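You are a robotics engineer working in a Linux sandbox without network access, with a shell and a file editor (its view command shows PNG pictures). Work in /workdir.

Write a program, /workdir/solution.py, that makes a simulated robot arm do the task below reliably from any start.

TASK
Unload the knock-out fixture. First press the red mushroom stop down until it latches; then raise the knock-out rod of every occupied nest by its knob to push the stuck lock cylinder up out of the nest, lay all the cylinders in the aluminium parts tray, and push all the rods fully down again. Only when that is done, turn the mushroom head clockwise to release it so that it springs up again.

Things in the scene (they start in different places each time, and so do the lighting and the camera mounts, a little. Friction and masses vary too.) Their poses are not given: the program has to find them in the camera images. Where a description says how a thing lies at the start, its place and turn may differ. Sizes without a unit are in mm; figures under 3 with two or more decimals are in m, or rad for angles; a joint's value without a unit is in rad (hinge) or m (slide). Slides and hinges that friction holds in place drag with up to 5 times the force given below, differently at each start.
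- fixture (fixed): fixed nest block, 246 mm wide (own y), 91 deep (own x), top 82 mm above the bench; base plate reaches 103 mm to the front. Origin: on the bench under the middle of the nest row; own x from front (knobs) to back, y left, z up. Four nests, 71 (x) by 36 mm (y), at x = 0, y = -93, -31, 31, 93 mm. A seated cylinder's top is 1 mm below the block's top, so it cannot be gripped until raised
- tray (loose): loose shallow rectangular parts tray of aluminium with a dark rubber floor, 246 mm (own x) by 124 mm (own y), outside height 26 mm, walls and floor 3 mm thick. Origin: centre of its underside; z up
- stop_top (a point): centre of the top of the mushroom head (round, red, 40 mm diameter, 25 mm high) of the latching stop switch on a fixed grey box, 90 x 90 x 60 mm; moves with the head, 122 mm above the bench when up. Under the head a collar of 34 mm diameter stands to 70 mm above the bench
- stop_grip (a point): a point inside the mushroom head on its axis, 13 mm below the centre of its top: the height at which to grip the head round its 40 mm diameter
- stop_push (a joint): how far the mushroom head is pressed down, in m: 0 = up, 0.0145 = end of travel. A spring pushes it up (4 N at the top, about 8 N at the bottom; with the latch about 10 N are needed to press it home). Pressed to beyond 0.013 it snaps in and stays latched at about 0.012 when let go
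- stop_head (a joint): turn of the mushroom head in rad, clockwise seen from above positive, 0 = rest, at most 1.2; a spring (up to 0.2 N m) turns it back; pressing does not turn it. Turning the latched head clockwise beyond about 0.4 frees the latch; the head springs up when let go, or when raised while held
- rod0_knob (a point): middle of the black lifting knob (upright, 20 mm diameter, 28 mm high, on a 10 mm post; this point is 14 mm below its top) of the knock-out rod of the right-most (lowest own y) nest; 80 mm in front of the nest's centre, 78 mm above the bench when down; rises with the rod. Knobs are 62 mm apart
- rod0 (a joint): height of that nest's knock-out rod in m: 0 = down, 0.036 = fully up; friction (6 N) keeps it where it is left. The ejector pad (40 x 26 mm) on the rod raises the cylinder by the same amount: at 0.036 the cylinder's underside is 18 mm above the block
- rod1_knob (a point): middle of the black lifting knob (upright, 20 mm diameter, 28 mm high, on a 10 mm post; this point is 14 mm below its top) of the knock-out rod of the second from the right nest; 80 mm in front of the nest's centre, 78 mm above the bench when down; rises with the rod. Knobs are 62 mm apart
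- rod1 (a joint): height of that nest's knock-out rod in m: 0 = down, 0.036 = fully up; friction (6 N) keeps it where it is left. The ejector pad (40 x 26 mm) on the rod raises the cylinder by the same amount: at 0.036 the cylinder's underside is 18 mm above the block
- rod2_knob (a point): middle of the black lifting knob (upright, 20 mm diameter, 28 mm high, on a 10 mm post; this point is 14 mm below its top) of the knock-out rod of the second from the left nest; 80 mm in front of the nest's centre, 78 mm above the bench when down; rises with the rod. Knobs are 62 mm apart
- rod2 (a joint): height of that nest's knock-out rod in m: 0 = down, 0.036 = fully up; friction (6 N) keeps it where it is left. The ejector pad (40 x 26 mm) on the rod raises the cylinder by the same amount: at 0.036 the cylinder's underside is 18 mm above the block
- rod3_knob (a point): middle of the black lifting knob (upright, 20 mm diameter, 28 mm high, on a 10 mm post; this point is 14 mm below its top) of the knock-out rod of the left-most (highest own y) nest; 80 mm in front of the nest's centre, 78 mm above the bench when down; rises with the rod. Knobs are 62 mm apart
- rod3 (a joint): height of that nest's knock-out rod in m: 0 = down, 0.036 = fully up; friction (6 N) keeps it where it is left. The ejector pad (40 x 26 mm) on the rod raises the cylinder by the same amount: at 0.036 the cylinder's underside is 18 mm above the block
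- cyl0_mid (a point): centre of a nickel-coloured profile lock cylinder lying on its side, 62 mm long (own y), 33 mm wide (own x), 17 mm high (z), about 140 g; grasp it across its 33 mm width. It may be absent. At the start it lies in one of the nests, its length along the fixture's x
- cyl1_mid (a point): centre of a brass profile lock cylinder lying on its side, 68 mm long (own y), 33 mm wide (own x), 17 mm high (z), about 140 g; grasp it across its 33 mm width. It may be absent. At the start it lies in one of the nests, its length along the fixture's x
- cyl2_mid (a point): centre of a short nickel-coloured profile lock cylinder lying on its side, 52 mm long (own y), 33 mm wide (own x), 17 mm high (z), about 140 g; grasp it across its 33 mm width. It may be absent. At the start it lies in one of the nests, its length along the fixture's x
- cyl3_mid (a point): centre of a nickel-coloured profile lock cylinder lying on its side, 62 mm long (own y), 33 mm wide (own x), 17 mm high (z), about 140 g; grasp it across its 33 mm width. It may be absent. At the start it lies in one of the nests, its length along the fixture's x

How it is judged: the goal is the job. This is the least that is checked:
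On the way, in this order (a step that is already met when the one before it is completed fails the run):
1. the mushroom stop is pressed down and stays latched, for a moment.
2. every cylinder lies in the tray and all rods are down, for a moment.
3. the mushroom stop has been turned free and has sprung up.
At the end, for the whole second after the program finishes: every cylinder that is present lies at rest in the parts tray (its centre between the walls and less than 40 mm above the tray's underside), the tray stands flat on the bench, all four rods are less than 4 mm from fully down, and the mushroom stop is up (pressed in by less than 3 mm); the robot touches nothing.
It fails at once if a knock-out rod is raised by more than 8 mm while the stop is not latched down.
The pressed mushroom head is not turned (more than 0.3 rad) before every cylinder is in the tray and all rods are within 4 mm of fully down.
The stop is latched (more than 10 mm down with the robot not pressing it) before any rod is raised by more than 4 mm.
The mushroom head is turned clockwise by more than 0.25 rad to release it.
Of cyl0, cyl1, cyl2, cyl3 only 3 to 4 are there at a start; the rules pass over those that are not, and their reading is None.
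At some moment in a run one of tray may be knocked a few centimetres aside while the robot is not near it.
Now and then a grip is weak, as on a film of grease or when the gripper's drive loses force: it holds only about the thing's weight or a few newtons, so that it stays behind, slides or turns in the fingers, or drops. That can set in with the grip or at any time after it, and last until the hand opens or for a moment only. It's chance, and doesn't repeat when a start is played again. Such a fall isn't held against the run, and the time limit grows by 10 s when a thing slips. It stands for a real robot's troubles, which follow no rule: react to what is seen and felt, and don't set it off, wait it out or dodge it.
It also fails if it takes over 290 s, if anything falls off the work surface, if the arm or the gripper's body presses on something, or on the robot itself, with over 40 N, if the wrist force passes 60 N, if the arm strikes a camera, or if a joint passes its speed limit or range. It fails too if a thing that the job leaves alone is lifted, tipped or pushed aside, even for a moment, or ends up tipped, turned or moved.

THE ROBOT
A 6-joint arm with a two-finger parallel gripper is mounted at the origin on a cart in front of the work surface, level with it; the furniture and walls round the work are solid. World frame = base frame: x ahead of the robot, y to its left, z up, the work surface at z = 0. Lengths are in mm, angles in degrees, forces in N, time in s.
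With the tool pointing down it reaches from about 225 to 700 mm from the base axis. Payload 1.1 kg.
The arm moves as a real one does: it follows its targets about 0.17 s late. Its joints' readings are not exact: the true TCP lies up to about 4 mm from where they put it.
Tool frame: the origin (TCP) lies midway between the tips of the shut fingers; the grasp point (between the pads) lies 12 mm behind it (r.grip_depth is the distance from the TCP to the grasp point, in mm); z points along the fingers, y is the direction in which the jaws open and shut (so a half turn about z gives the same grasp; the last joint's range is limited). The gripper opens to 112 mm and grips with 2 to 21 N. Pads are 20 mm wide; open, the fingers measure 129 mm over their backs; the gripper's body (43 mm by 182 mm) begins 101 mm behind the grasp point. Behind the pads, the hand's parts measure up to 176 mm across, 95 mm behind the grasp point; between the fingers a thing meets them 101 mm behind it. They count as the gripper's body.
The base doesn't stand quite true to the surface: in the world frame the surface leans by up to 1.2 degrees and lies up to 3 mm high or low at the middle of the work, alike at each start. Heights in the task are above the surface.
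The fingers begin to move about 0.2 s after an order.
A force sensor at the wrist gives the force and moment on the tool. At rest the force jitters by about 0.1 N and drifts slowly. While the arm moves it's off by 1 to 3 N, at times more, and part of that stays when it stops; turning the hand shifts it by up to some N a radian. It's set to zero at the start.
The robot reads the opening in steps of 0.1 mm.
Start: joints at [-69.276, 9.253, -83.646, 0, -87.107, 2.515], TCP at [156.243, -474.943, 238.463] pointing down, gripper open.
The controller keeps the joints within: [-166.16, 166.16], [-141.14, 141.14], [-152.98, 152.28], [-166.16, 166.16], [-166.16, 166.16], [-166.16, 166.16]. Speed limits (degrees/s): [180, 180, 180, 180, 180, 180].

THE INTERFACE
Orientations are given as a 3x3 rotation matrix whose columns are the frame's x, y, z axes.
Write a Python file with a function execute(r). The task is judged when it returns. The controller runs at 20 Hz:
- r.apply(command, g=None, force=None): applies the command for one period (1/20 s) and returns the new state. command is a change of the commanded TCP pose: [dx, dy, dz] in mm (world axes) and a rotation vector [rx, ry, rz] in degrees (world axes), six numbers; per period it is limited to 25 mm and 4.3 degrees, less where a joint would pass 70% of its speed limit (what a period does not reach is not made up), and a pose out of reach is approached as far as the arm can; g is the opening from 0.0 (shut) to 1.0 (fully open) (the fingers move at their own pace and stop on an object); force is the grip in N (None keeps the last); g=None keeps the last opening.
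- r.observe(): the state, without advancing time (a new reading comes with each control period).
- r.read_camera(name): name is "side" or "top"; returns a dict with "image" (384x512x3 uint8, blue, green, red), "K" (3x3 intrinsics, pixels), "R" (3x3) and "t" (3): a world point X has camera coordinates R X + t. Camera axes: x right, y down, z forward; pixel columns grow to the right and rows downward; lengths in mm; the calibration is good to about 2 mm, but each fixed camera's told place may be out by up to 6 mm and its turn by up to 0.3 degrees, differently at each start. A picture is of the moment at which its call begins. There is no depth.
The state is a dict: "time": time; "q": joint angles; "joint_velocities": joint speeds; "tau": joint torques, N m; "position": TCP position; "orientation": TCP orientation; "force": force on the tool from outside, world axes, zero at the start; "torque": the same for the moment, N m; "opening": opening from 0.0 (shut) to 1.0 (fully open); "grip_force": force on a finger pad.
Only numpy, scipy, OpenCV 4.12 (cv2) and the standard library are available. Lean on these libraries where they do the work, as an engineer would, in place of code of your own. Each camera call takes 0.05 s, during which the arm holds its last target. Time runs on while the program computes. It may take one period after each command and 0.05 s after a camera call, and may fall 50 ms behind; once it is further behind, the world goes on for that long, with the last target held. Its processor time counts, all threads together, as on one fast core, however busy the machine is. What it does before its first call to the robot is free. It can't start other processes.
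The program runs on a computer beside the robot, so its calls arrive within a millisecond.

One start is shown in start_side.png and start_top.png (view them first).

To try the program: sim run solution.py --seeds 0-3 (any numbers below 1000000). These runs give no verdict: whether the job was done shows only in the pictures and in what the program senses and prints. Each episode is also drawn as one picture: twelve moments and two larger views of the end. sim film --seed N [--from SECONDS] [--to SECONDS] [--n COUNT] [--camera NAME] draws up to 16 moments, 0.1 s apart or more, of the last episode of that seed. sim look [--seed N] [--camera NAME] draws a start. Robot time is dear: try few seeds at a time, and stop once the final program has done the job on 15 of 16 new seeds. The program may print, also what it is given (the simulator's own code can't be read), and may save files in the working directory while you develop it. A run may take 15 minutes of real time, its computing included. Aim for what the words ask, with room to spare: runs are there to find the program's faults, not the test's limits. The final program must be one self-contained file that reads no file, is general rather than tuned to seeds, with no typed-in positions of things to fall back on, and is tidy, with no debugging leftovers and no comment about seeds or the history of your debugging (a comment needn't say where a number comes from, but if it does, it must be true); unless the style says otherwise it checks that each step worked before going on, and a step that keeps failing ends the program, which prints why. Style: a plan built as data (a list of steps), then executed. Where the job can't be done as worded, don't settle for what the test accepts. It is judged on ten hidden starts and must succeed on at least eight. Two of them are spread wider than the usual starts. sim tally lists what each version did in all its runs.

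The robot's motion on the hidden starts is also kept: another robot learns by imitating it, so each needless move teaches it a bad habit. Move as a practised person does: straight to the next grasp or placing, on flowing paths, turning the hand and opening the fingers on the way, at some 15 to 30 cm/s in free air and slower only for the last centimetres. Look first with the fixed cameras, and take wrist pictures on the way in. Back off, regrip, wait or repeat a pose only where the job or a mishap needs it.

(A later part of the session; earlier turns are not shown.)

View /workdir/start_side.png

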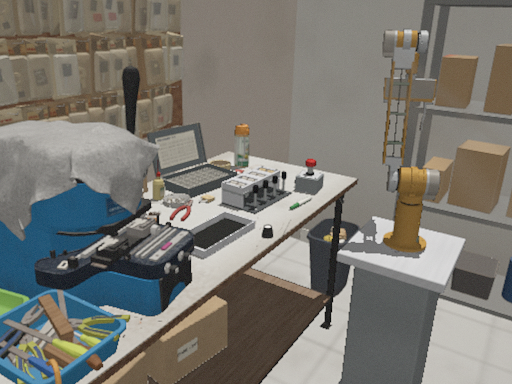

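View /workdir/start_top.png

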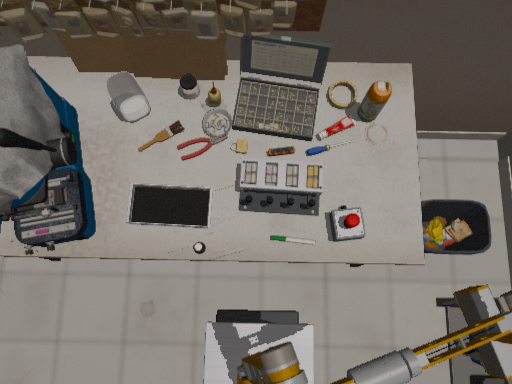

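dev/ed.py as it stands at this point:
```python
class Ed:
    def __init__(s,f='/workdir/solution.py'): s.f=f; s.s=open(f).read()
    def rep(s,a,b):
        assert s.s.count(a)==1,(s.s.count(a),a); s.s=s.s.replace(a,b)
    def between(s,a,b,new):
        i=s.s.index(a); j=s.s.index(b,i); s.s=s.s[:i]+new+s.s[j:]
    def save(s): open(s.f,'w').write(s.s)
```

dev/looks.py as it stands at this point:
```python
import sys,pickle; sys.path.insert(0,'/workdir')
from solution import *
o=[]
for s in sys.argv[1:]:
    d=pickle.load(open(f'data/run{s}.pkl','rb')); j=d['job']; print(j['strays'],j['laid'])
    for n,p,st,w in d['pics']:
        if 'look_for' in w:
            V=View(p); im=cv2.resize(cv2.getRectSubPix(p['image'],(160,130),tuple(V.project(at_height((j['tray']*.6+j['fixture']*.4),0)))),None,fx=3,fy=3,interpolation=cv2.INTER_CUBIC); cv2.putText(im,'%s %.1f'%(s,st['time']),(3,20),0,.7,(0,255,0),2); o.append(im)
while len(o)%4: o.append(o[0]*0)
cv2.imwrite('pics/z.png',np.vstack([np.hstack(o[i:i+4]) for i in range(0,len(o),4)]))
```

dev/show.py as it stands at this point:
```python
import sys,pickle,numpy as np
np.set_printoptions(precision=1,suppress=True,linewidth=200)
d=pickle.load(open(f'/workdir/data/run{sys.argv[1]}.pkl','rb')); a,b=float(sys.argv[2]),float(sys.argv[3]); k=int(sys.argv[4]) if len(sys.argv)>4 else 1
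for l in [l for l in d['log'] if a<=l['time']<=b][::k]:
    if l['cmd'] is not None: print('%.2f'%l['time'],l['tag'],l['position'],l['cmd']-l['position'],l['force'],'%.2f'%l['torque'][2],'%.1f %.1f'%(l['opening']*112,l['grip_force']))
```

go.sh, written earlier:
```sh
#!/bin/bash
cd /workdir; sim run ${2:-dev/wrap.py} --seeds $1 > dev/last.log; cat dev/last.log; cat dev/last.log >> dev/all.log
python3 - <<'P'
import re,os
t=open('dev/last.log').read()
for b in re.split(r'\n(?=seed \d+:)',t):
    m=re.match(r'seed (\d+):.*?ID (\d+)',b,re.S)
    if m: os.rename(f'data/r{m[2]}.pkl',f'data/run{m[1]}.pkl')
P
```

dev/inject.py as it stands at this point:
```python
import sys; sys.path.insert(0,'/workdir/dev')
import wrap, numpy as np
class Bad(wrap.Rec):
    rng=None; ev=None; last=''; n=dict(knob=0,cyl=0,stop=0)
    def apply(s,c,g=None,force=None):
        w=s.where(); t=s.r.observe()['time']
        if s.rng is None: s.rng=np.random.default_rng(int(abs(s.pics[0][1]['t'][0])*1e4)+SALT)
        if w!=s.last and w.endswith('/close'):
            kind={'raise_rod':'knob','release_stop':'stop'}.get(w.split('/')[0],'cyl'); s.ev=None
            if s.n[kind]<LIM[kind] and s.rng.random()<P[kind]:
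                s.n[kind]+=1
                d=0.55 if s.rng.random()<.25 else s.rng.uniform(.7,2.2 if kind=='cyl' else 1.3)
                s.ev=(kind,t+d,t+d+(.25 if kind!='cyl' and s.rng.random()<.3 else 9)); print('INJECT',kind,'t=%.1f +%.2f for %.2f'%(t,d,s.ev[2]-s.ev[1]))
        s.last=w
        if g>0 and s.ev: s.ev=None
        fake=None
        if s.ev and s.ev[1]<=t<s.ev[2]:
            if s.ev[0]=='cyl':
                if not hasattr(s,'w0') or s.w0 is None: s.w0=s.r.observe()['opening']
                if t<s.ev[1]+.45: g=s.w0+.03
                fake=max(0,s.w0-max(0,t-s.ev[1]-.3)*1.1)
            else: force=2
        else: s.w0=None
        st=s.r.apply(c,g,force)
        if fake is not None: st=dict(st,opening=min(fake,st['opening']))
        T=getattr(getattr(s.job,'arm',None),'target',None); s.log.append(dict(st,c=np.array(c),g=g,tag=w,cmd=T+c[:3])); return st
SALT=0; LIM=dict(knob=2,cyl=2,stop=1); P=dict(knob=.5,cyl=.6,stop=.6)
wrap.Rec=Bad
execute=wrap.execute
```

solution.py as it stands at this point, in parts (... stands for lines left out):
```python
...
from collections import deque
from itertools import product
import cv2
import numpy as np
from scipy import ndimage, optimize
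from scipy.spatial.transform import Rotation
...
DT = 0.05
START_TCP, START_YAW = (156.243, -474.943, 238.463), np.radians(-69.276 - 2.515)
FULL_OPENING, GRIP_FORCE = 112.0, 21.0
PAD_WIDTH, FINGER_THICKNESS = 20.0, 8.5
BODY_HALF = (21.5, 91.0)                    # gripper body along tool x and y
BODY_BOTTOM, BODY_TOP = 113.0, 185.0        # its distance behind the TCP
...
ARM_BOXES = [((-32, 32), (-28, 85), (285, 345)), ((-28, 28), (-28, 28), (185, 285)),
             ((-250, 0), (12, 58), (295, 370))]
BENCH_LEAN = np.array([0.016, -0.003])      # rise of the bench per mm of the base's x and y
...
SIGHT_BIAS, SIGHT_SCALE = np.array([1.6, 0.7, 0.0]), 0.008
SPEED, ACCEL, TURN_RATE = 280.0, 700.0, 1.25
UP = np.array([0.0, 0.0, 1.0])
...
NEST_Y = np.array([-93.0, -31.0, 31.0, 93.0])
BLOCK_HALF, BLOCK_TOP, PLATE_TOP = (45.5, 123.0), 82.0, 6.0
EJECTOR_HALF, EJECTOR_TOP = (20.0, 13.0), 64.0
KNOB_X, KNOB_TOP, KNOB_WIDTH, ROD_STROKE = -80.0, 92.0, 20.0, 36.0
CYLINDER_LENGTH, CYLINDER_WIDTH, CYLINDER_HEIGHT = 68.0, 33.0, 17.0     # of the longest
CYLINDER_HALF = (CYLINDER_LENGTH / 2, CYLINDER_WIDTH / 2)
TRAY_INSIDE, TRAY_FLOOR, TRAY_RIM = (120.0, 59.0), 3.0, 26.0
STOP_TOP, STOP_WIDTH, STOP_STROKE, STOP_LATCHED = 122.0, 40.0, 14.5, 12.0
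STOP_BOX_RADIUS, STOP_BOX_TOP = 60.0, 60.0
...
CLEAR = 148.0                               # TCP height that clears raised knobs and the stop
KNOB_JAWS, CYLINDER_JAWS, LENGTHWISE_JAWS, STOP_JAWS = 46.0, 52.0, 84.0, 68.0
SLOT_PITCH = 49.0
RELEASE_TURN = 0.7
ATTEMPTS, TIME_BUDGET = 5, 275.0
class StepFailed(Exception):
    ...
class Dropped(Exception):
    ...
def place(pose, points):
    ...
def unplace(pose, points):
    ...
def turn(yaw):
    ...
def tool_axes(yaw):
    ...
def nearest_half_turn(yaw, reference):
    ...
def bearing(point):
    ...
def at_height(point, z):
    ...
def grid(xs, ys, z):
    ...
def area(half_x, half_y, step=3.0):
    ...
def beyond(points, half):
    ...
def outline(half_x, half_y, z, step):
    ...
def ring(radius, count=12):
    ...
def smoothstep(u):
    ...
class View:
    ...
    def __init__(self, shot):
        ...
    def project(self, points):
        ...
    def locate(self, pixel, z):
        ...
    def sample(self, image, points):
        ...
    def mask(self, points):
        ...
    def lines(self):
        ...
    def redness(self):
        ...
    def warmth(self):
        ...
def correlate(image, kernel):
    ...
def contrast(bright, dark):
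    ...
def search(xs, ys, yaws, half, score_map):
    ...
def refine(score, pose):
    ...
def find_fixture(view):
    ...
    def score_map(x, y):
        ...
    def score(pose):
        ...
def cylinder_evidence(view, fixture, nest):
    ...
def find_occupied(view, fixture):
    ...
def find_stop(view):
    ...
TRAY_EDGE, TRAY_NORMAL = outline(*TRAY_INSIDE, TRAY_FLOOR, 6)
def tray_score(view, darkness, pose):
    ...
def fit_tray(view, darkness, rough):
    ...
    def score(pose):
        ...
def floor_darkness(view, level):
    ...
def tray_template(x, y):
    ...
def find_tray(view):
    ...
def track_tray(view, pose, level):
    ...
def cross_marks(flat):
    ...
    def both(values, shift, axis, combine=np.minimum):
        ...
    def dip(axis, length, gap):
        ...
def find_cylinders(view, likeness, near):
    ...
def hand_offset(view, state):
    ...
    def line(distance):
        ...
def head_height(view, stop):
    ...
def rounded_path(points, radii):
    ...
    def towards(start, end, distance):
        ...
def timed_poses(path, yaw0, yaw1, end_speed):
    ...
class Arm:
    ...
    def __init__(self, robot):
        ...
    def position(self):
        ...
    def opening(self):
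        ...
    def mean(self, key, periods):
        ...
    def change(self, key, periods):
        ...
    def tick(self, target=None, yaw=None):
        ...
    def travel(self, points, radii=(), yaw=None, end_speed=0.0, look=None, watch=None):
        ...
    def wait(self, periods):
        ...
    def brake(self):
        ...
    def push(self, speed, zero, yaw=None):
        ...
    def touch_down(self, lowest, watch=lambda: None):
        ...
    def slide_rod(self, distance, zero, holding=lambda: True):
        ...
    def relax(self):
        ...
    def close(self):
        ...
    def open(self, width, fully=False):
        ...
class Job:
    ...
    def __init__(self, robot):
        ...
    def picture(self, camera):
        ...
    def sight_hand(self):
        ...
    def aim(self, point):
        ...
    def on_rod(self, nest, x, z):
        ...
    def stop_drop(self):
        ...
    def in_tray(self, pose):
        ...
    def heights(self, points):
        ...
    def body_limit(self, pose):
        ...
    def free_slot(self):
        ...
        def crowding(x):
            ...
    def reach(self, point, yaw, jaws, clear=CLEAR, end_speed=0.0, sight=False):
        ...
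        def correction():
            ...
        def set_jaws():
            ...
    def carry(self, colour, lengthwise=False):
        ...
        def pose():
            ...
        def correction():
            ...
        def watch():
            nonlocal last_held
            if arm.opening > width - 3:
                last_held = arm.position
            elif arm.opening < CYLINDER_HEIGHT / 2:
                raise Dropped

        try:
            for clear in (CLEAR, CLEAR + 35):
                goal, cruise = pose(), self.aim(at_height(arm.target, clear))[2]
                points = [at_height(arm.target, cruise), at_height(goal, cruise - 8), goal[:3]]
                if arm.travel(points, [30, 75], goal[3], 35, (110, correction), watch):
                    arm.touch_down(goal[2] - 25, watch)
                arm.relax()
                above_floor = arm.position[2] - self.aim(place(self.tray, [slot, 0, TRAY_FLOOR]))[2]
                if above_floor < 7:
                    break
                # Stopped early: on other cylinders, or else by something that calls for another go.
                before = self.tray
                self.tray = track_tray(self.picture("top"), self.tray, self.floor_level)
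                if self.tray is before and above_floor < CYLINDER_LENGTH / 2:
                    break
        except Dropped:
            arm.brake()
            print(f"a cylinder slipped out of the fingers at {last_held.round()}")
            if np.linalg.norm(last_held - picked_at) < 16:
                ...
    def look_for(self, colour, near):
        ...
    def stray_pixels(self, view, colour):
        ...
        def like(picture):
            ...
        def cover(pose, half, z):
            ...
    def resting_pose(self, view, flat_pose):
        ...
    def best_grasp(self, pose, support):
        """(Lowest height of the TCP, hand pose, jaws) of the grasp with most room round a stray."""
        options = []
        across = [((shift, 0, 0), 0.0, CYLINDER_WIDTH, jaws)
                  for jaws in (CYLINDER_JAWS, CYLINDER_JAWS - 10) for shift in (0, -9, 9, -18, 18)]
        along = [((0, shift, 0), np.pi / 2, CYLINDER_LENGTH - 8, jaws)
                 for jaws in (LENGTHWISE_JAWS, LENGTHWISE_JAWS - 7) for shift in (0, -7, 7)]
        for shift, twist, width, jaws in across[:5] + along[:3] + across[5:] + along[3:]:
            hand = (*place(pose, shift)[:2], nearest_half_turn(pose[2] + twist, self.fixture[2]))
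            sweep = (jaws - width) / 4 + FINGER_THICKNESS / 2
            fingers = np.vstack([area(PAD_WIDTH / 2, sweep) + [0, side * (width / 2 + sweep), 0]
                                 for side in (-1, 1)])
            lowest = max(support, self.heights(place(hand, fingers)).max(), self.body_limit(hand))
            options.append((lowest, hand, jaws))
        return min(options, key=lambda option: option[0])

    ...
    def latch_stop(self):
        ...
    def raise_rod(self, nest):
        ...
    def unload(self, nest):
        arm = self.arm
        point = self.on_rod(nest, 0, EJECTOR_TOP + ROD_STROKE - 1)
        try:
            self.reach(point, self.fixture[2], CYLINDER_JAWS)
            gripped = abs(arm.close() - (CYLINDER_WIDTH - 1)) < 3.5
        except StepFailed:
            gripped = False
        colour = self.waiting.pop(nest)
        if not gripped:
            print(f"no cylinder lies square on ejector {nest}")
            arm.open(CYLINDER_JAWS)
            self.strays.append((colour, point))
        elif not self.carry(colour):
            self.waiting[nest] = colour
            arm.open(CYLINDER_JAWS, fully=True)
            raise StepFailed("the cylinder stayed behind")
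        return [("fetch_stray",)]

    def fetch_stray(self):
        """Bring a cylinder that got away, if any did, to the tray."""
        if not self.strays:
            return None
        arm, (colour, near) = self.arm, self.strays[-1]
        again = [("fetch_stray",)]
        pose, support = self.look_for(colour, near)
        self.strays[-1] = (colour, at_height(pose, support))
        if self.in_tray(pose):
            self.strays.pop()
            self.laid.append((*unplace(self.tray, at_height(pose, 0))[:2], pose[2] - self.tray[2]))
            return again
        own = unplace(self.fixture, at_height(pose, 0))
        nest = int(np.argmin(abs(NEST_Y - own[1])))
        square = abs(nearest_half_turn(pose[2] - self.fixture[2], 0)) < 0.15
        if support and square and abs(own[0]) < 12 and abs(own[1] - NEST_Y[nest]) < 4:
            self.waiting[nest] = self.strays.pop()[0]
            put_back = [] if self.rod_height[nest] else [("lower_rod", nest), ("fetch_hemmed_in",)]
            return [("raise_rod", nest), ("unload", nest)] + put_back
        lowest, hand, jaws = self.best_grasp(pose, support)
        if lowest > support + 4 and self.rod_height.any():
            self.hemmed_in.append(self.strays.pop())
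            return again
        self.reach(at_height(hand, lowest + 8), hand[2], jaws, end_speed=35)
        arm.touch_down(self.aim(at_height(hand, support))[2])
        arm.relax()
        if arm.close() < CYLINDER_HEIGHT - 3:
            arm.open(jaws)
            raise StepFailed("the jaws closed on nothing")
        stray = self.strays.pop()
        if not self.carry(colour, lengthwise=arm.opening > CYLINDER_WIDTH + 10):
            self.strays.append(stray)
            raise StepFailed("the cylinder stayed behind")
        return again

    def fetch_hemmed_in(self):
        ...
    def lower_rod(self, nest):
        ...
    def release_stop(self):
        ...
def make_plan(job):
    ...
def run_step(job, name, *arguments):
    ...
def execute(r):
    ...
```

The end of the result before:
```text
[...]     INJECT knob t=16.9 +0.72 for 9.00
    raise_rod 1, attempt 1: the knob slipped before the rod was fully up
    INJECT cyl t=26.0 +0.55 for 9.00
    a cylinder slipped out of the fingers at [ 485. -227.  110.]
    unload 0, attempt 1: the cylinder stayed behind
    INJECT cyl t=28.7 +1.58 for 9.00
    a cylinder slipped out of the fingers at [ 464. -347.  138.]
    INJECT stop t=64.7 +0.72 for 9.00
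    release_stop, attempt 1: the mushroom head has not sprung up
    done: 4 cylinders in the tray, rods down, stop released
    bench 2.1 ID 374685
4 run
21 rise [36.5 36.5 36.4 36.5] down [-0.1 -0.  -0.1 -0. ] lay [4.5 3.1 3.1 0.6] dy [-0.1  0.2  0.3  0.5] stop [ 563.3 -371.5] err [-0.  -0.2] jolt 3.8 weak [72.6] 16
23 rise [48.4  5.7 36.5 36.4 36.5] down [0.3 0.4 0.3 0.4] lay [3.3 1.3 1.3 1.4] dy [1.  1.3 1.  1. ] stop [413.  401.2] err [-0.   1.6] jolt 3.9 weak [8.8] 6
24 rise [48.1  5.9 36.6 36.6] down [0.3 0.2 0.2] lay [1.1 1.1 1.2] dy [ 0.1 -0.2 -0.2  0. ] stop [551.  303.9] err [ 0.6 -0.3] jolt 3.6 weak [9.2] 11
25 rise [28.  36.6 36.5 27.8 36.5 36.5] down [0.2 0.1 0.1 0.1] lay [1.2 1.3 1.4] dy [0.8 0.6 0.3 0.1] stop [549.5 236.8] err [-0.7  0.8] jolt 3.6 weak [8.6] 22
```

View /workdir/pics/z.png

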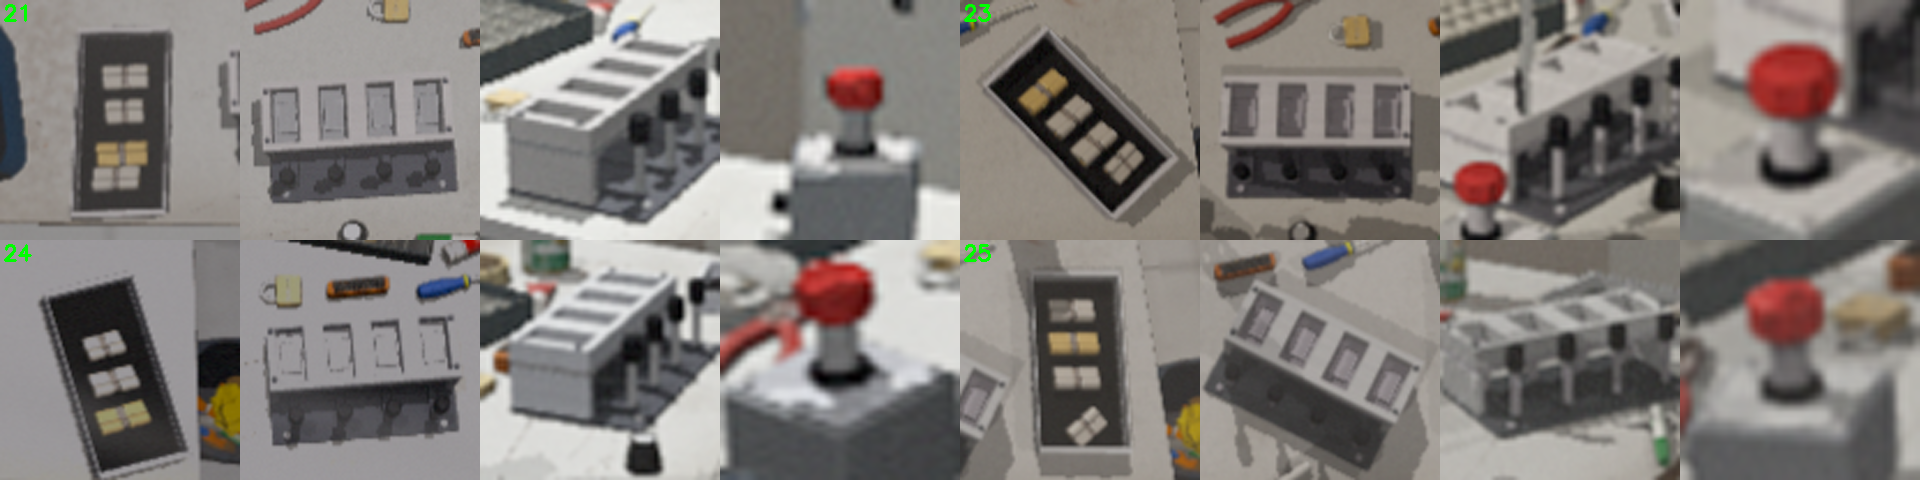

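```bash
cd /workdir; python3 - <<'E'
import sys; sys.path.insert(0,'dev')
from ed import Ed
e=Ed()
e.rep('''            if np.linalg.norm(last_held - picked_at) < 16:''','''            moved = last_held - picked_at
            if np.linalg.norm(moved[:2]) < 8 and moved[2] < 26:''')
e.rep('''            self.strays.append((colour, point))
''','''            self.strays.append((colour, point))
            self.rod_height[nest] = ROD_STROKE - 4      # perhaps it is not quite up
''')
e.between('            put_back = []','        lowest, hand, jaws','''            steps = [("unload", nest)]
            if self.rod_height[nest] < ROD_STROKE:
                steps.insert(0, ("raise_rod", nest))
            if self.rod_height[nest] == 0:
                steps += [("lower_rod", nest), ("fetch_hemmed_in",)]
            return steps
''')
e.save()
e=Ed('dev/inject.py')
e.rep("d=0.55 if s.rng.random()<.25 else s.rng.uniform(.7,2.2 if kind=='cyl' else 1.3)","d=s.rng.uniform(.8,1.45)")
e.rep("P=dict(knob=.5,cyl=.6,stop=.6)","P=dict(knob=0,cyl=.6,stop=0)")
e.f='dev/inject2.py'; e.save()
E
dev/go.sh 26-31 dev/inject2.py | grep -v -e sight -e drawn -e printed; python3 dev/looks.py {26..31} >/dev/null; cp pics/z.png pics/z2.png; python3 dev/an.py {26..31}
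```

View /workdir/pics/z.png

View /workdir/pics/z2.png

```text
seed 26: ran (64.4 s, 0.95 s of it while the program computed)
  peaks (forces smoothed over 0.04 s; joint_speed as a share of its limit): {'wrist_N': 28.38, 'joint_speed': 0.52}
    INJECT cyl t=16.4 +1.10 for 9.00
    a cylinder slipped out of the fingers at [563. 184. 151.]
    INJECT cyl t=24.0 +1.00 for 9.00
    a cylinder slipped out of the fingers at [558. 200. 121.]
    done: 3 cylinders in the tray, rods down, stop released
    bench 2.4 ID 109413
seed 27: ran (81.23 s, 1.23 s of it while the program computed)
  peaks (forces smoothed over 0.04 s; joint_speed as a share of its limit): {'wrist_N': 28.63, 'joint_speed': 0.56}
    INJECT cyl t=17.9 +1.44 for 9.00
    a cylinder slipped out of the fingers at [497. -92. 148.]
    INJECT cyl t=25.7 +1.01 for 9.00
    a cylinder slipped out of the fingers at [ 500. -107.  119.]
    release_stop, attempt 1: the mushroom head has not sprung up
    release_stop, attempt 2: the mushroom head has not sprung up
    release_stop, attempt 3: the mushroom head has not sprung up
    release_stop, attempt 4: the mushroom head has not sprung up
    release_stop, attempt 5: the mushroom head has not sprung up
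    stopped: release_stop failed 5 times
    bench 1.3 ID 073395
seed 28: ran (79.74 s, 1.09 s of it while the program computed)
  peaks (forces smoothed over 0.04 s; joint_speed as a share of its limit): {'wrist_N': 28.65, 'joint_speed': 0.86}
    INJECT cyl t=35.4 +1.11 for 9.00
    a cylinder slipped out of the fingers at [570. 132. 151.]
    INJECT cyl t=50.2 +1.34 for 9.00
    a cylinder slipped out of the fingers at [565. 119. 151.]
    done: 4 cylinders in the tray, rods down, stop released
    bench 1.7 ID 386860
seed 29: ran (67.19 s, 1.09 s of it while the program computed)
  peaks (forces smoothed over 0.04 s; joint_speed as a share of its limit): {'wrist_N': 28.33, 'joint_speed': 0.56}
    INJECT cyl t=21.1 +0.95 for 9.00
    a cylinder slipped out of the fingers at [ 504. -186.  150.]
    INJECT cyl t=27.3 +0.80 for 9.00
    a cylinder slipped out of the fingers at [ 511. -106.  142.]
    done: 4 cylinders in the tray, rods down, stop released
    bench 1.3 ID 057306
seed 30: ran (68.63 s, 1.53 s of it while the program computed)
  peaks (forces smoothed over 0.04 s; joint_speed as a share of its limit): {'wrist_N': 28.31, 'joint_speed': 0.57}
    INJECT cyl t=16.4 +1.26 for 9.00
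    a cylinder slipped out of the fingers at [499. 272. 148.]
    INJECT cyl t=34.5 +1.12 for 9.00
    a cylinder slipped out of the fingers at [537. 203. 150.]
    done: 3 cylinders in the tray, rods down, stop released
    bench 1.7 ID 065836
seed 31: ran (72.2 s, 1.0 s of it while the program computed)
  peaks (forces smoothed over 0.04 s; joint_speed as a share of its limit): {'wrist_N': 28.65, 'joint_speed': 0.55}
    INJECT cyl t=18.9 +1.34 for 9.00
    a cylinder slipped out of the fingers at [ 481. -282.  149.]
    INJECT cyl t=33.0 +1.20 for 9.00
    a cylinder slipped out of the fingers at [ 517. -158.  150.]
    done: 3 cylinders in the tray, rods down, stop released
    bench 1.9 ID 437732
6 run
26 rise [36.6 36.6 36.5] down [-0.  -0.1 -0. ] lay [2.  0.6 0.7] dy [ 0.2  0.   0.1 -0.2] stop [ 493.6 -319.7] err [-0.  -1.3] jolt 5.6 weak [31.9] 3
27 rise [36.5 36.5 36.5] down [0.4 0.3 0.3] lay [3.3 0.9 1. ] dy [0.  1.6 1.6 1.7] stop [418.5 357.6] err [0.9 2.8] jolt 3.9 weak [] 0
28 rise [36.6 36.5 36.5 36.5] down [0.2 0.2 0.1 0.1] lay [1.  1.1 4.3 4. ] dy [1.4 1.6 1.5 1.3] stop [511.7 431.2] err [1.6 1.4] jolt 8.5 weak [] 0
29 rise [36.5 36.5 36.5 36.5] down [0.4 0.3 0.3 0.3] lay [4.9 1.4 1.6] dy [ 0.6  0.5 -0.  -0. ] stop [453.4 268.5] err [2.3 0.7] jolt 4.5 weak [] 0
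30 rise [36.5 36.5 36.5] down [0.1 0.  0.1] lay [3.5 5.3 0.7] dy [1.5 0.  1.3 1.2] stop [ 437.2 -285.8] err [ 1.4 -1.4] jolt 3.3 weak [] 0
31 rise [36.5 36.5 36.6 36.6] down [0.3 0.3 0.2 0.2] lay [2.7 1.2 1.3] dy [-1.1 -0.9 -0.7 -1.1] stop [596.3 357.6] err [-0.3 -0.2] jolt 3.7 weak [] 0
```

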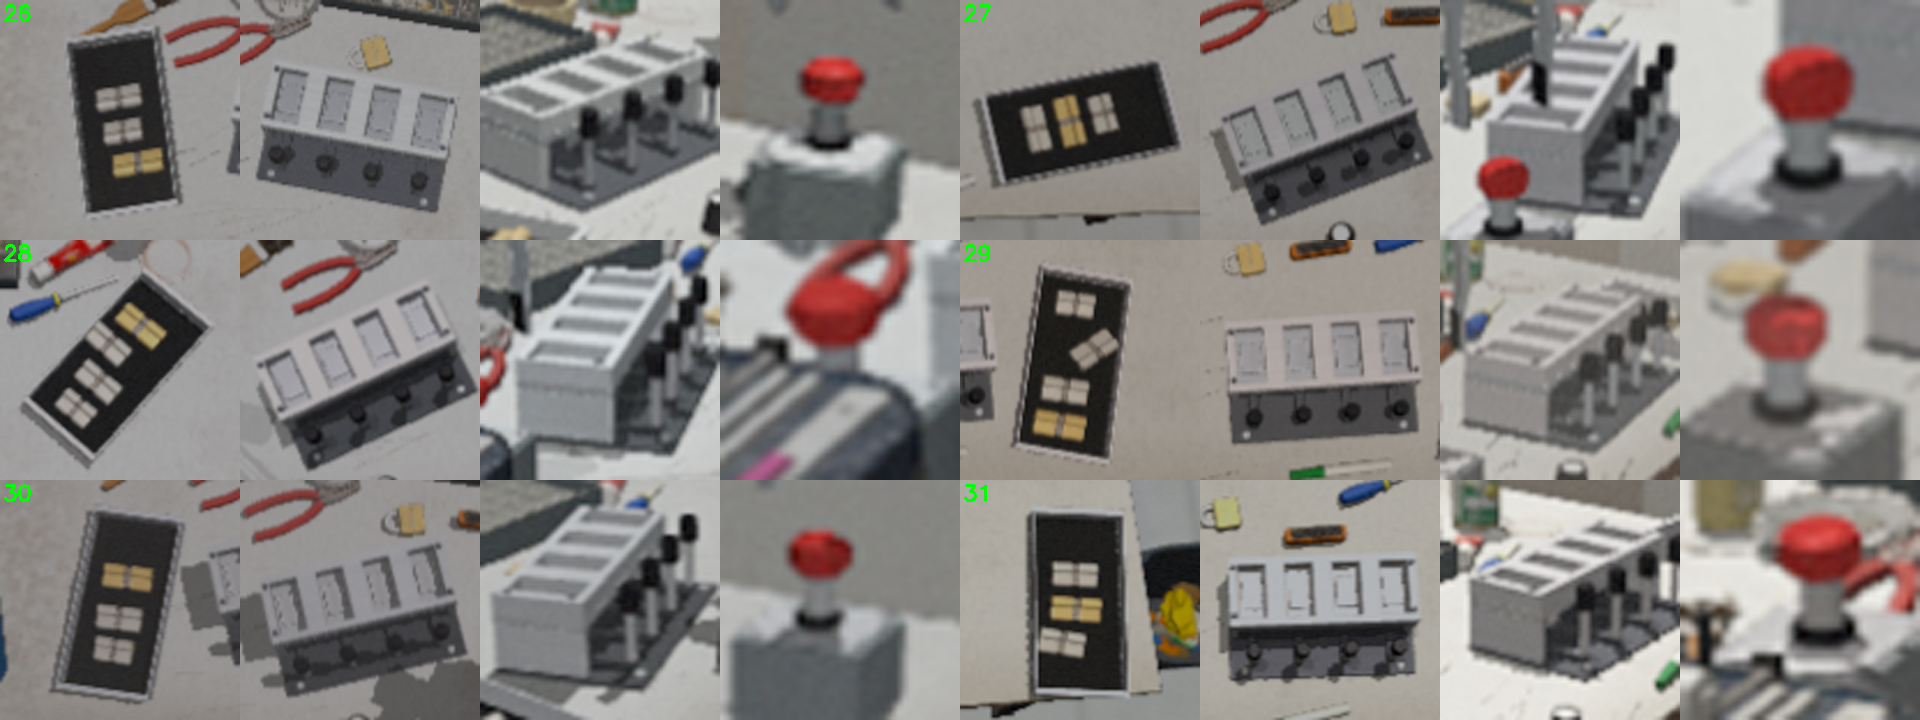

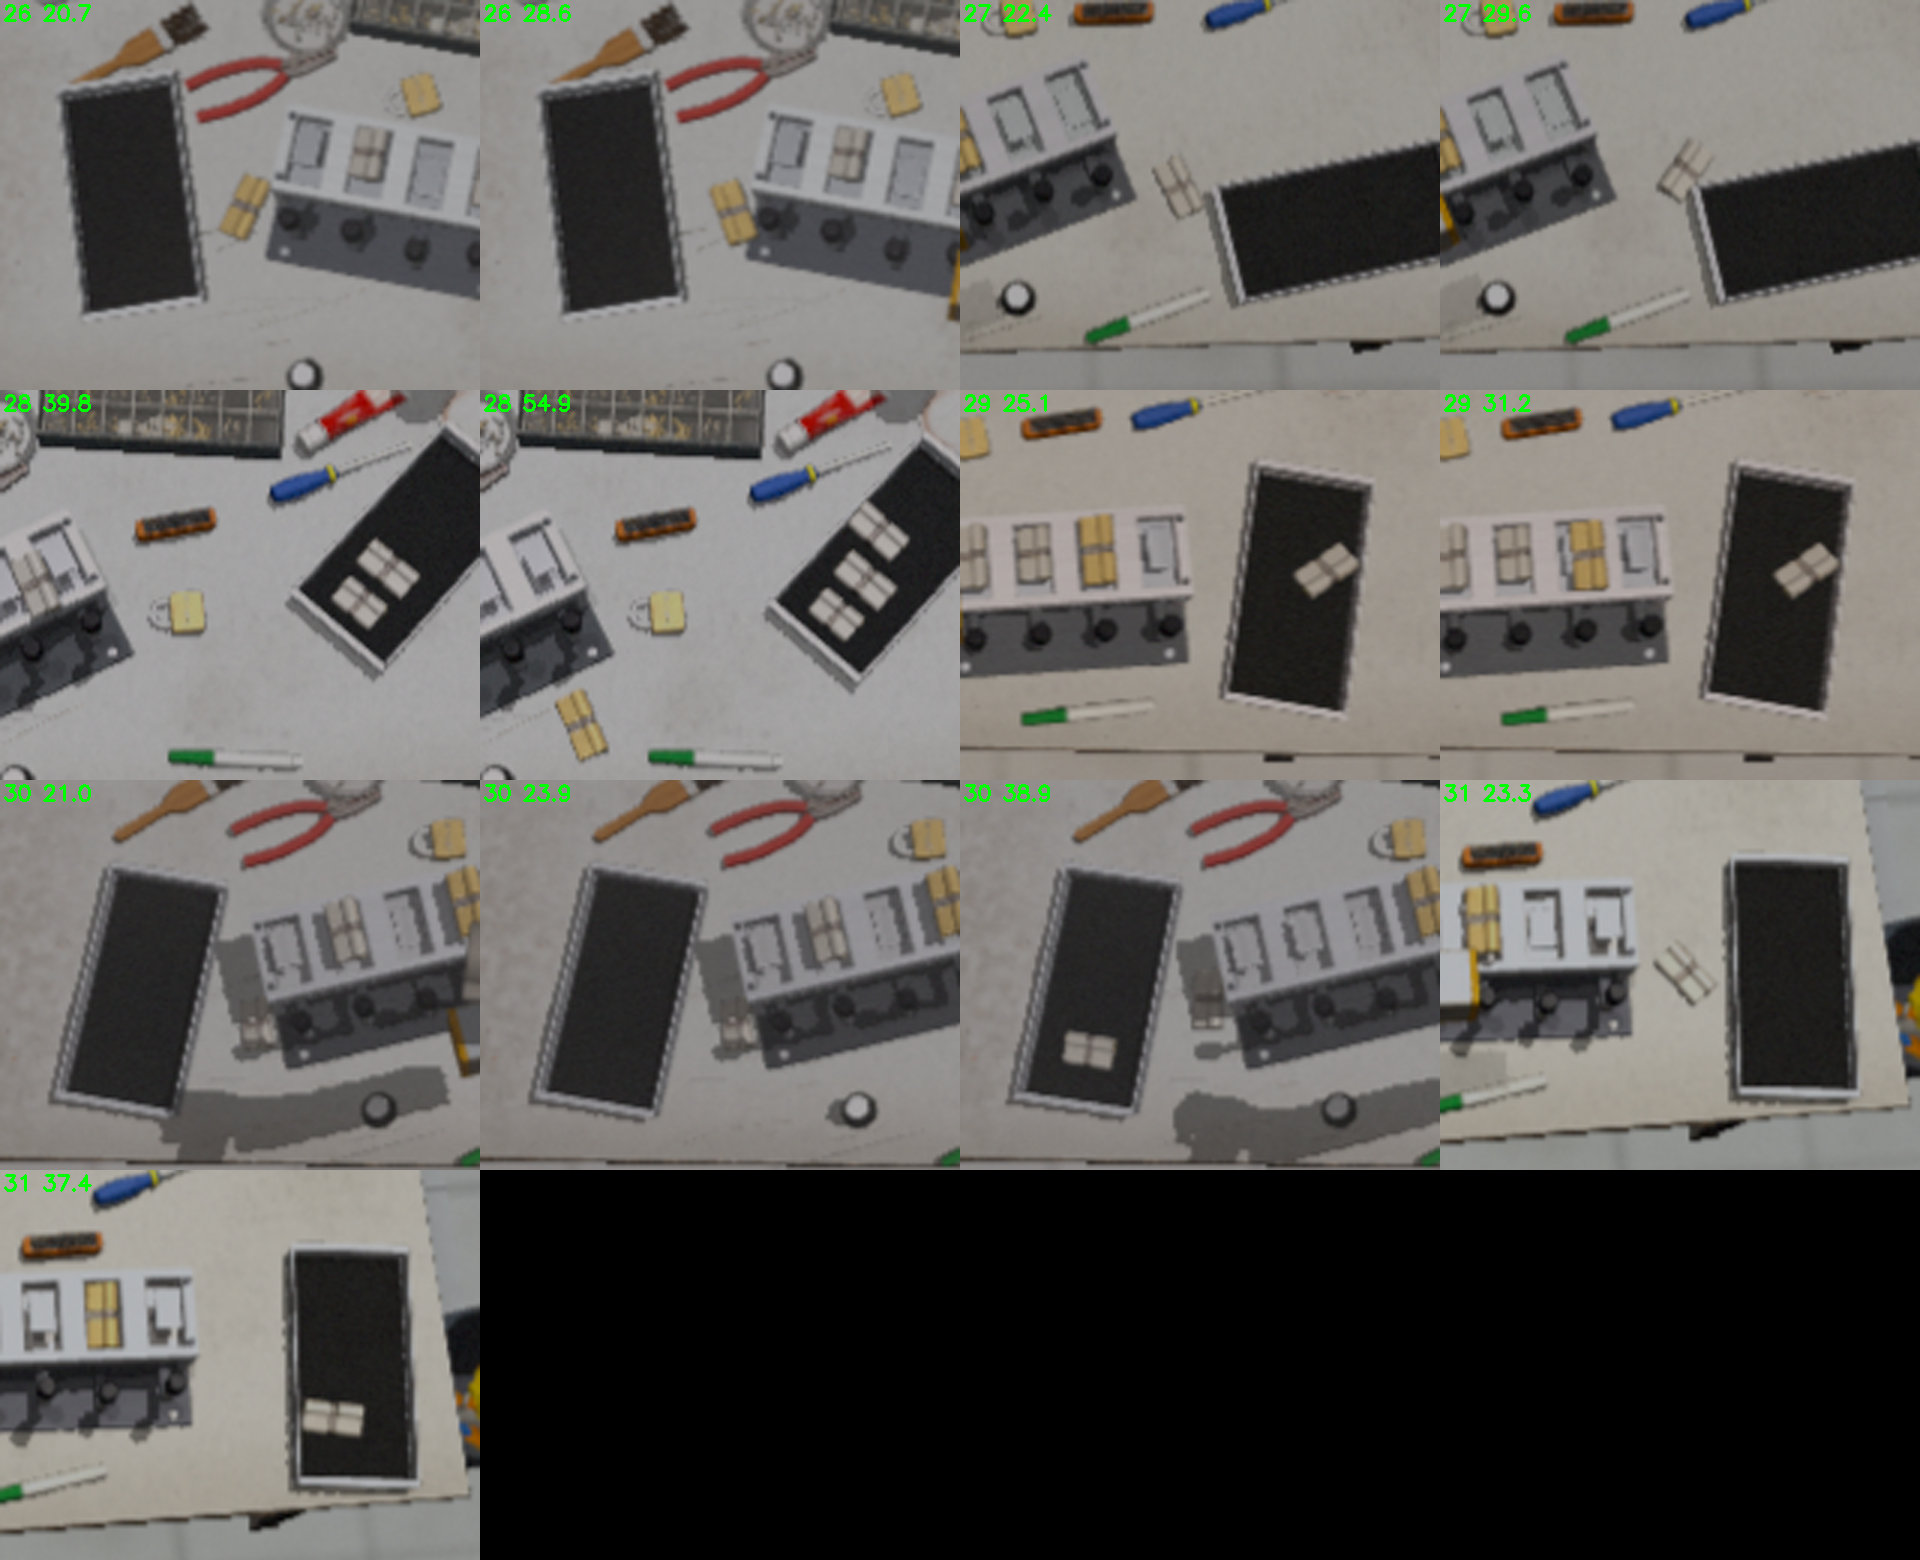

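```bash
cd /workdir; python3 - <<'E'
import sys,pickle,itertools,glob; sys.path.insert(0,'/workdir')
from solution import *
np.set_printoptions(precision=1,suppress=True,linewidth=220)
o=[]
for s in [2,5]+list(range(7,15))+list(range(19,32)):
    d=pickle.load(open(f'data/run{s}.pkl','rb')); st=d['job']['stop']; P=[p for p in d['pics'] if p[0]=='side']
    G=[(k,list(g)) for k,g in itertools.groupby(d['log'],lambda l:l['tag'])]
    sp=[np.mean([x['force'][2] for x in G[i][1][-3:]])-np.mean([x['force'][2] for x in G[i-2][1][-3:]]) for i in range(len(G)) if G[i][0]=='release_stop/push']
    print(s,[None if h is None else int(h) for h in (head_height(View(p[1]),st) for p in P)],np.array(sp))
    if s==27: o=[cv2.resize(cv2.getRectSubPix(p[1]['image'],(50,50),tuple(View(p[1]).project(st))),None,fx=8,fy=8) for p in P[:4]]
cv2.imwrite('pics/z.png',np.hstack(o))
d=pickle.load(open('data/run28.pkl','rb')); print(d['job']['tray'])
for l in d['log']:
    if abs(l['joint_velocities']).max()>105: print(round(l['time'],2),l['tag'],l['position'],np.hypot(*l['position'][:2]).round(),l['q'],l['joint_velocities'])
print(d['log'][-1]['position']-d['log'][-1]['cmd'])
E
```

View /workdir/pics/z.png

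```text
2 [21, 10, 22, 21] []
5 [30, 18, 28, 28] []
7 [26, 15, 25, 25] [6.4]
8 [37, 25, 36, 36] [6.7]
9 [14, 2, 13, 13] [6.1]
10 [23, 11, 23, 23] [6.1]
11 [31, 19, 31, 31] [5.3]
12 [26, 16, 26, 26] [5.4]
13 [27, 14, 24, 24] [6.1]
14 [31, 19, 31, 31] [5.4]
19 [29, 17, 17, 28, 28] [1.6 6.5]
20 [33, 21, 32, 32] [6.6]
21 [22, 12, 12, 22, 22] [-0.   5.8]
22 [24, 12, 23, 23] [5.7]
23 [21, 9, 21, 21] [6.1]
24 [37, 25, 37, 37] [3.8]
25 [30, 16, 16, 30, 30] [-0.1  6.5]
26 [27, 15, 27, 27] [6.4]
27 [21, 9, 14, 14, 14, 14, 14, 14] [5.4 2.8 2.2 3.  2.4]
28 [21, 11, 21, 21] [5.4]
29 [17, 6, 16, 16] [7.4]
30 [30, 18, 30, 30] [5.6]
31 [29, 17, 28, 28] [5.7]
[ 598.6 -272.7   -0.8]
77.34 release_stop/open [504.2 425.   96.5] 659.0 [ 41.7  37.9 -63.6   0.7 -79.5  55.2] [  8.7  -4.7  -6.9   5.6 -19.8 113.5]
[-18.1  -1.1 -12.4]
```

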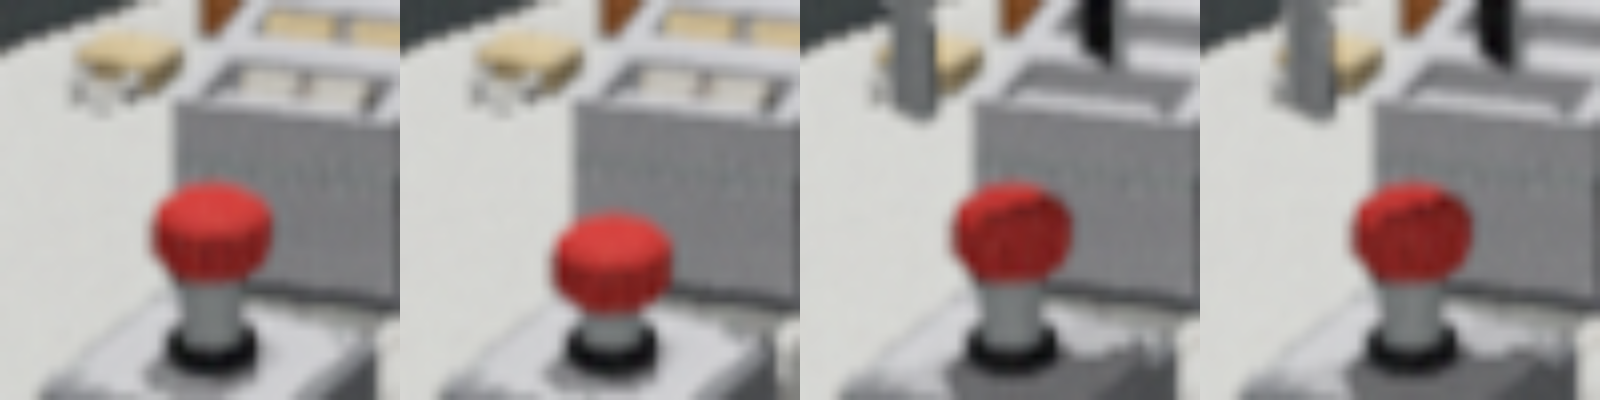

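```bash
cd /workdir; python3 dev/show.py 28 75.9 79; python3 - <<'E'
import sys,pickle,itertools,glob; sys.path.insert(0,'/workdir')
import solution; from solution import *
np.set_printoptions(precision=2,suppress=True,linewidth=220)
for s in [7,8,9,12,13,26,28,29,30,31]:
    d=pickle.load(open(f'data/run{s}.pkl','rb')); L=sorted(d['log'],key=lambda l:-abs(l['joint_velocities']).max())
    print(s,[(l['tag'],int(abs(l['joint_velocities']).argmax()),int(abs(l['joint_velocities']).max())) for l in L[:2]])
d=pickle.load(open('data/run27.pkl','rb')); st=d['job']['stop']; P=[p for p in d['pics'] if p[0]=='side']
co=solution.correlate; o=[]
def spy(a,b):
    x=co(a,b); print(x.max(1)[5:30]); o.append(cv2.resize((a*255).astype(np.uint8),None,fx=4,fy=4)); return x
solution.correlate=spy
for p in P[:3]: head_height(View(p[1]),st)
cv2.imwrite('pics/z.png',np.hstack(o))
E
```

View /workdir/pics/z.png

```text
75.94 release_stop/close [517.2 424.4  85.8] [ 0.1 -0.7 -0.3] [0.6 1.4 0.1] 0.02 39.1 21.0
75.99 release_stop/push [517.2 424.4  85.8] [ 0.2 -0.7 -0.3] [0.7 1.6 0.2] 0.02 39.1 21.0
76.04 release_stop/push [517.2 424.4  85.8] [ 0.3 -0.7 -0.3] [0.8 1.8 0.3] 0.03 39.1 21.0
76.09 release_stop/push [517.2 424.4  85.8] [ 0.5 -0.7 -0.3] [0.9 1.5 0.8] 0.05 39.1 21.0
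76.14 release_stop/push [517.2 424.4  85.8] [ 0.7 -0.6 -0.2] [0.1 1.9 0.6] 0.05 39.1 21.0
76.19 release_stop/push [517.2 424.5  85.7] [ 0.7 -0.6 -0.2] [0.3 1.9 1. ] 0.06 39.1 21.0
76.24 release_stop/push [517.2 424.5  85.7] [ 0.8 -0.5 -0.2] [0.3 2.  1.2] 0.09 39.1 21.0
76.29 release_stop/push [517.1 424.6  85.7] [ 0.9 -0.5 -0.2] [0.5 2.  1.9] 0.12 39.1 21.0
76.34 release_stop/push [517.1 424.6  85.7] [ 1.  -0.5 -0.1] [0.1 1.5 2.4] 0.15 39.1 21.0
76.39 release_stop/push [517.1 424.7  86. ] [ 1.1 -0.6 -0.5] [0.7 1.5 2.4] 0.14 39.1 21.0
76.44 release_stop/push [517.1 424.8  86.2] [ 1.1 -0.7 -0.7] [0.3 0.8 4.2] 0.12 39.1 21.0
76.49 release_stop/push [517.1 424.9  86.8] [ 1.2 -0.9 -1.2] [-0.5  0.4  5.2] 0.13 39.1 21.0
76.54 release_stop/push [517.1 425.   87.3] [ 1.2 -1.2 -1.8] [-0.8 -0.2  6.6] 0.16 39.1 21.0
76.59 release_stop/push [517.1 425.1  87.7] [ 1.1 -1.5 -2.2] [-0.7 -0.3  6.6] 0.15 39.1 21.0
76.64 release_stop/push [517.  425.2  87.7] [ 1.1 -1.8 -2.2] [-4.5 -0.4  6.6] 0.67 39.1 21.0
76.69 release_stop/push [516.2 425.1  88.2] [ 1.2 -2.1 -2.7] [ -9.6 -11.2   5.4] 1.70 39.1 21.0
76.74 release_stop/push [516.2 425.5  88.4] [-0.4 -4.4 -2.9] [-7.8 -3.7  5. ] 1.79 39.1 21.0
76.79 release_stop/travel [516.2 425.5  88.4] [-0.4 -4.4 -1.9] [-7.1 -3.8  5.1] 1.68 39.1 21.0
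76.84 release_stop/travel [516.2 425.4  88.3] [-0.4 -4.4  0.6] [-6.4 -3.6  4.7] 1.69 39.1 21.0
76.89 release_stop/travel [516.1 425.3  88.4] [-0.2 -4.3  3.6] [-5.1 -2.8  2.7] 1.69 39.1 21.0
76.94 release_stop/travel [516.  425.2  88.6] [-0.1 -4.2  5.9] [-4.6 -2.7  0.7] 1.70 39.1 21.0
76.99 release_stop/travel [515.9 425.1  88.9] [-0.  -4.1  7.2] [-4.1 -2.8 -0.6] 1.70 39.1 21.0
77.04 release_stop/travel [515.8 425.1  89.8] [ 0.1 -4.   7.1] [-2.9 -1.8 -0.8] 1.71 39.1 21.0
77.09 release_stop/travel [515.6 425.   91.1] [ 0.2 -4.   6.4] [-2.  -0.9 -0.9] 1.73 39.1 21.0
77.14 release_stop/open [515.5 425.   92.7] [ 0.3 -4.   4.8] [-1.1 -1.2 -1.3] 1.80 39.1 21.0
77.19 release_stop/open [515.4 425.   94. ] [ 0.5 -3.9  3.5] [-0.8 -0.4 -1.9] 1.91 39.1 21.0
77.24 release_stop/open [515.2 424.9  95. ] [ 0.6 -3.9  2.6] [-1.5  0.5 -2.4] 2.02 39.1 21.0
77.29 release_stop/open [515.2 424.9  95.6] [ 0.7 -3.9  2. ] [-1.7  1.3 -2.8] 2.11 39.1 21.0
77.34 release_stop/open [504.2 425.   96.5] [11.6 -3.9  1. ] [-22.5  -9.2   1.4] 1.67 42.0 6.2
77.39 release_stop/travel [499.2 424.9  96.4] [16.6 -3.8  2. ] [-22.2  -2.8   3.3] 1.65 47.4 0.0
77.44 release_stop/travel [498.  424.2  96.1] [17.8 -3.2  4.6] [-23.   -4.6   3.7] 1.65 53.6 0.0
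77.49 release_stop/travel [497.3 423.9  96. ] [18.5 -2.8  8.7] [-22.5  -4.6   2.7] 1.55 60.2 0.0
77.54 release_stop/travel [497.  423.6  96. ] [18.8 -2.5 14.2] [-19.8  -2.3   1.3] 1.48 65.2 0.0
77.59 release_stop/travel [496.5 423.2  96.2] [19.3 -2.2 21.2] [-16.7   0.8  -1.4] 1.35 67.0 0.0
77.64 release_stop/travel [495.7 422.   97.2] [20.1 -1.  27.4] [-15.2  -0.1  -2.9] 1.19 67.7 0.0
77.69 release_stop/travel [495.  420.4  99.9] [20.9  0.6 31.4] [-14.7  -3.4  -4.5] 0.99 67.9 0.0
77.74 release_stop/travel [494.8 419.7 104.4] [21.   1.3 32.9] [-13.1  -3.1  -3.9] 0.96 68.0 0.0
77.79 release_stop/travel [495.1 419.6 110.4] [20.7  1.5 32.3] [-13.1  -3.1  -3.4] 0.93 68.0 0.0
77.84 release_stop/travel [495.5 419.6 116.7] [20.3  1.4 30.7] [-12.   -2.9  -2.7] 0.91 68.0 0.0
77.89 release_stop/travel [495.9 419.7 122.8] [20.   1.3 28.8] [-12.1  -3.2  -2.7] 0.88 68.0 0.0
77.94 release_stop/travel [496.2 419.8 128.4] [19.6  1.3 26.7] [-12.8  -2.6  -2.9] 0.87 68.0 0.0
77.99 release_stop/travel [496.5 419.8 133.5] [19.4  1.3 24.4] [-12.2  -2.5  -2.8] 0.86 68.0 0.0
78.04 release_stop/travel [496.7 419.8 137.9] [19.2  1.3 22.2] [-12.2  -2.9  -2.3] 0.86 68.0 0.0
78.09 release_stop/travel [496.9 419.8 141.8] [18.9  1.2 19.9] [-12.3  -3.1  -2.4] 0.84 68.0 0.0
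78.14 release_stop/travel [497.1 419.9 144.9] [18.7  1.2 17.6] [-11.5  -2.1  -2.4] 0.83 68.0 0.0
78.19 release_stop/travel [497.3 419.9 147.3] [18.5  1.1 15.7] [-11.8  -1.4  -2.7] 0.81 68.0 0.0
78.24 release_stop/wait [497.5 419.9 149.2] [18.4  1.1 13.8] [-11.3  -1.8  -2.6] 0.80 68.0 0.0
78.29 release_stop/wait [497.7 420.  150.6] [18.1  1.1 12.4] [-11.3  -2.3  -1.8] 0.81 68.0 0.0
7 [('unload/reach/travel', 5, 97), ('unload/reach/travel', 5, 96)]
8 [('unload/reach/travel', 5, 97), ('unload/reach/travel', 5, 97)]
9 [('unload/carry/travel', 5, 96), ('unload/carry/travel', 5, 96)]
12 [('unload/carry/travel', 5, 93), ('unload/carry/travel', 5, 93)]
13 [('unload/reach/travel', 5, 94), ('unload/reach/travel', 5, 94)]
26 [('unload/reach/travel', 5, 93), ('unload/reach/travel', 5, 93)]
28 [('release_stop/open', 5, 113), ('release_stop/push', 5, 69)]
29 [('unload/carry/travel', 5, 100), ('unload/carry/travel', 5, 99)]
30 [('fetch_stray/reach/travel', 5, 94), ('fetch_stray/reach/travel', 5, 94)]
31 [('unload/carry/travel', 5, 97), ('unload/carry/travel', 5, 97)]
[0.33 0.35 0.38 0.41 0.44 0.47 0.5  0.53 0.55 0.56 0.55 0.53 0.52 0.52 0.54 0.55 0.56 0.55 0.52 0.49 0.46 0.43 0.4  0.37 0.34]
[0.51 0.51 0.52 0.54 0.55 0.55 0.53 0.5  0.47 0.44 0.41 0.38 0.35 0.32 0.3  0.27 0.24 0.21 0.18 0.15 0.13 0.1  0.07 0.05 0.02]
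[0.33 0.35 0.38 0.41 0.44 0.48 0.51 0.55 0.57 0.58 0.58 0.56 0.55 0.55 0.56 0.57 0.57 0.55 0.52 0.49 0.45 0.42 0.39 0.36 0.33]
```

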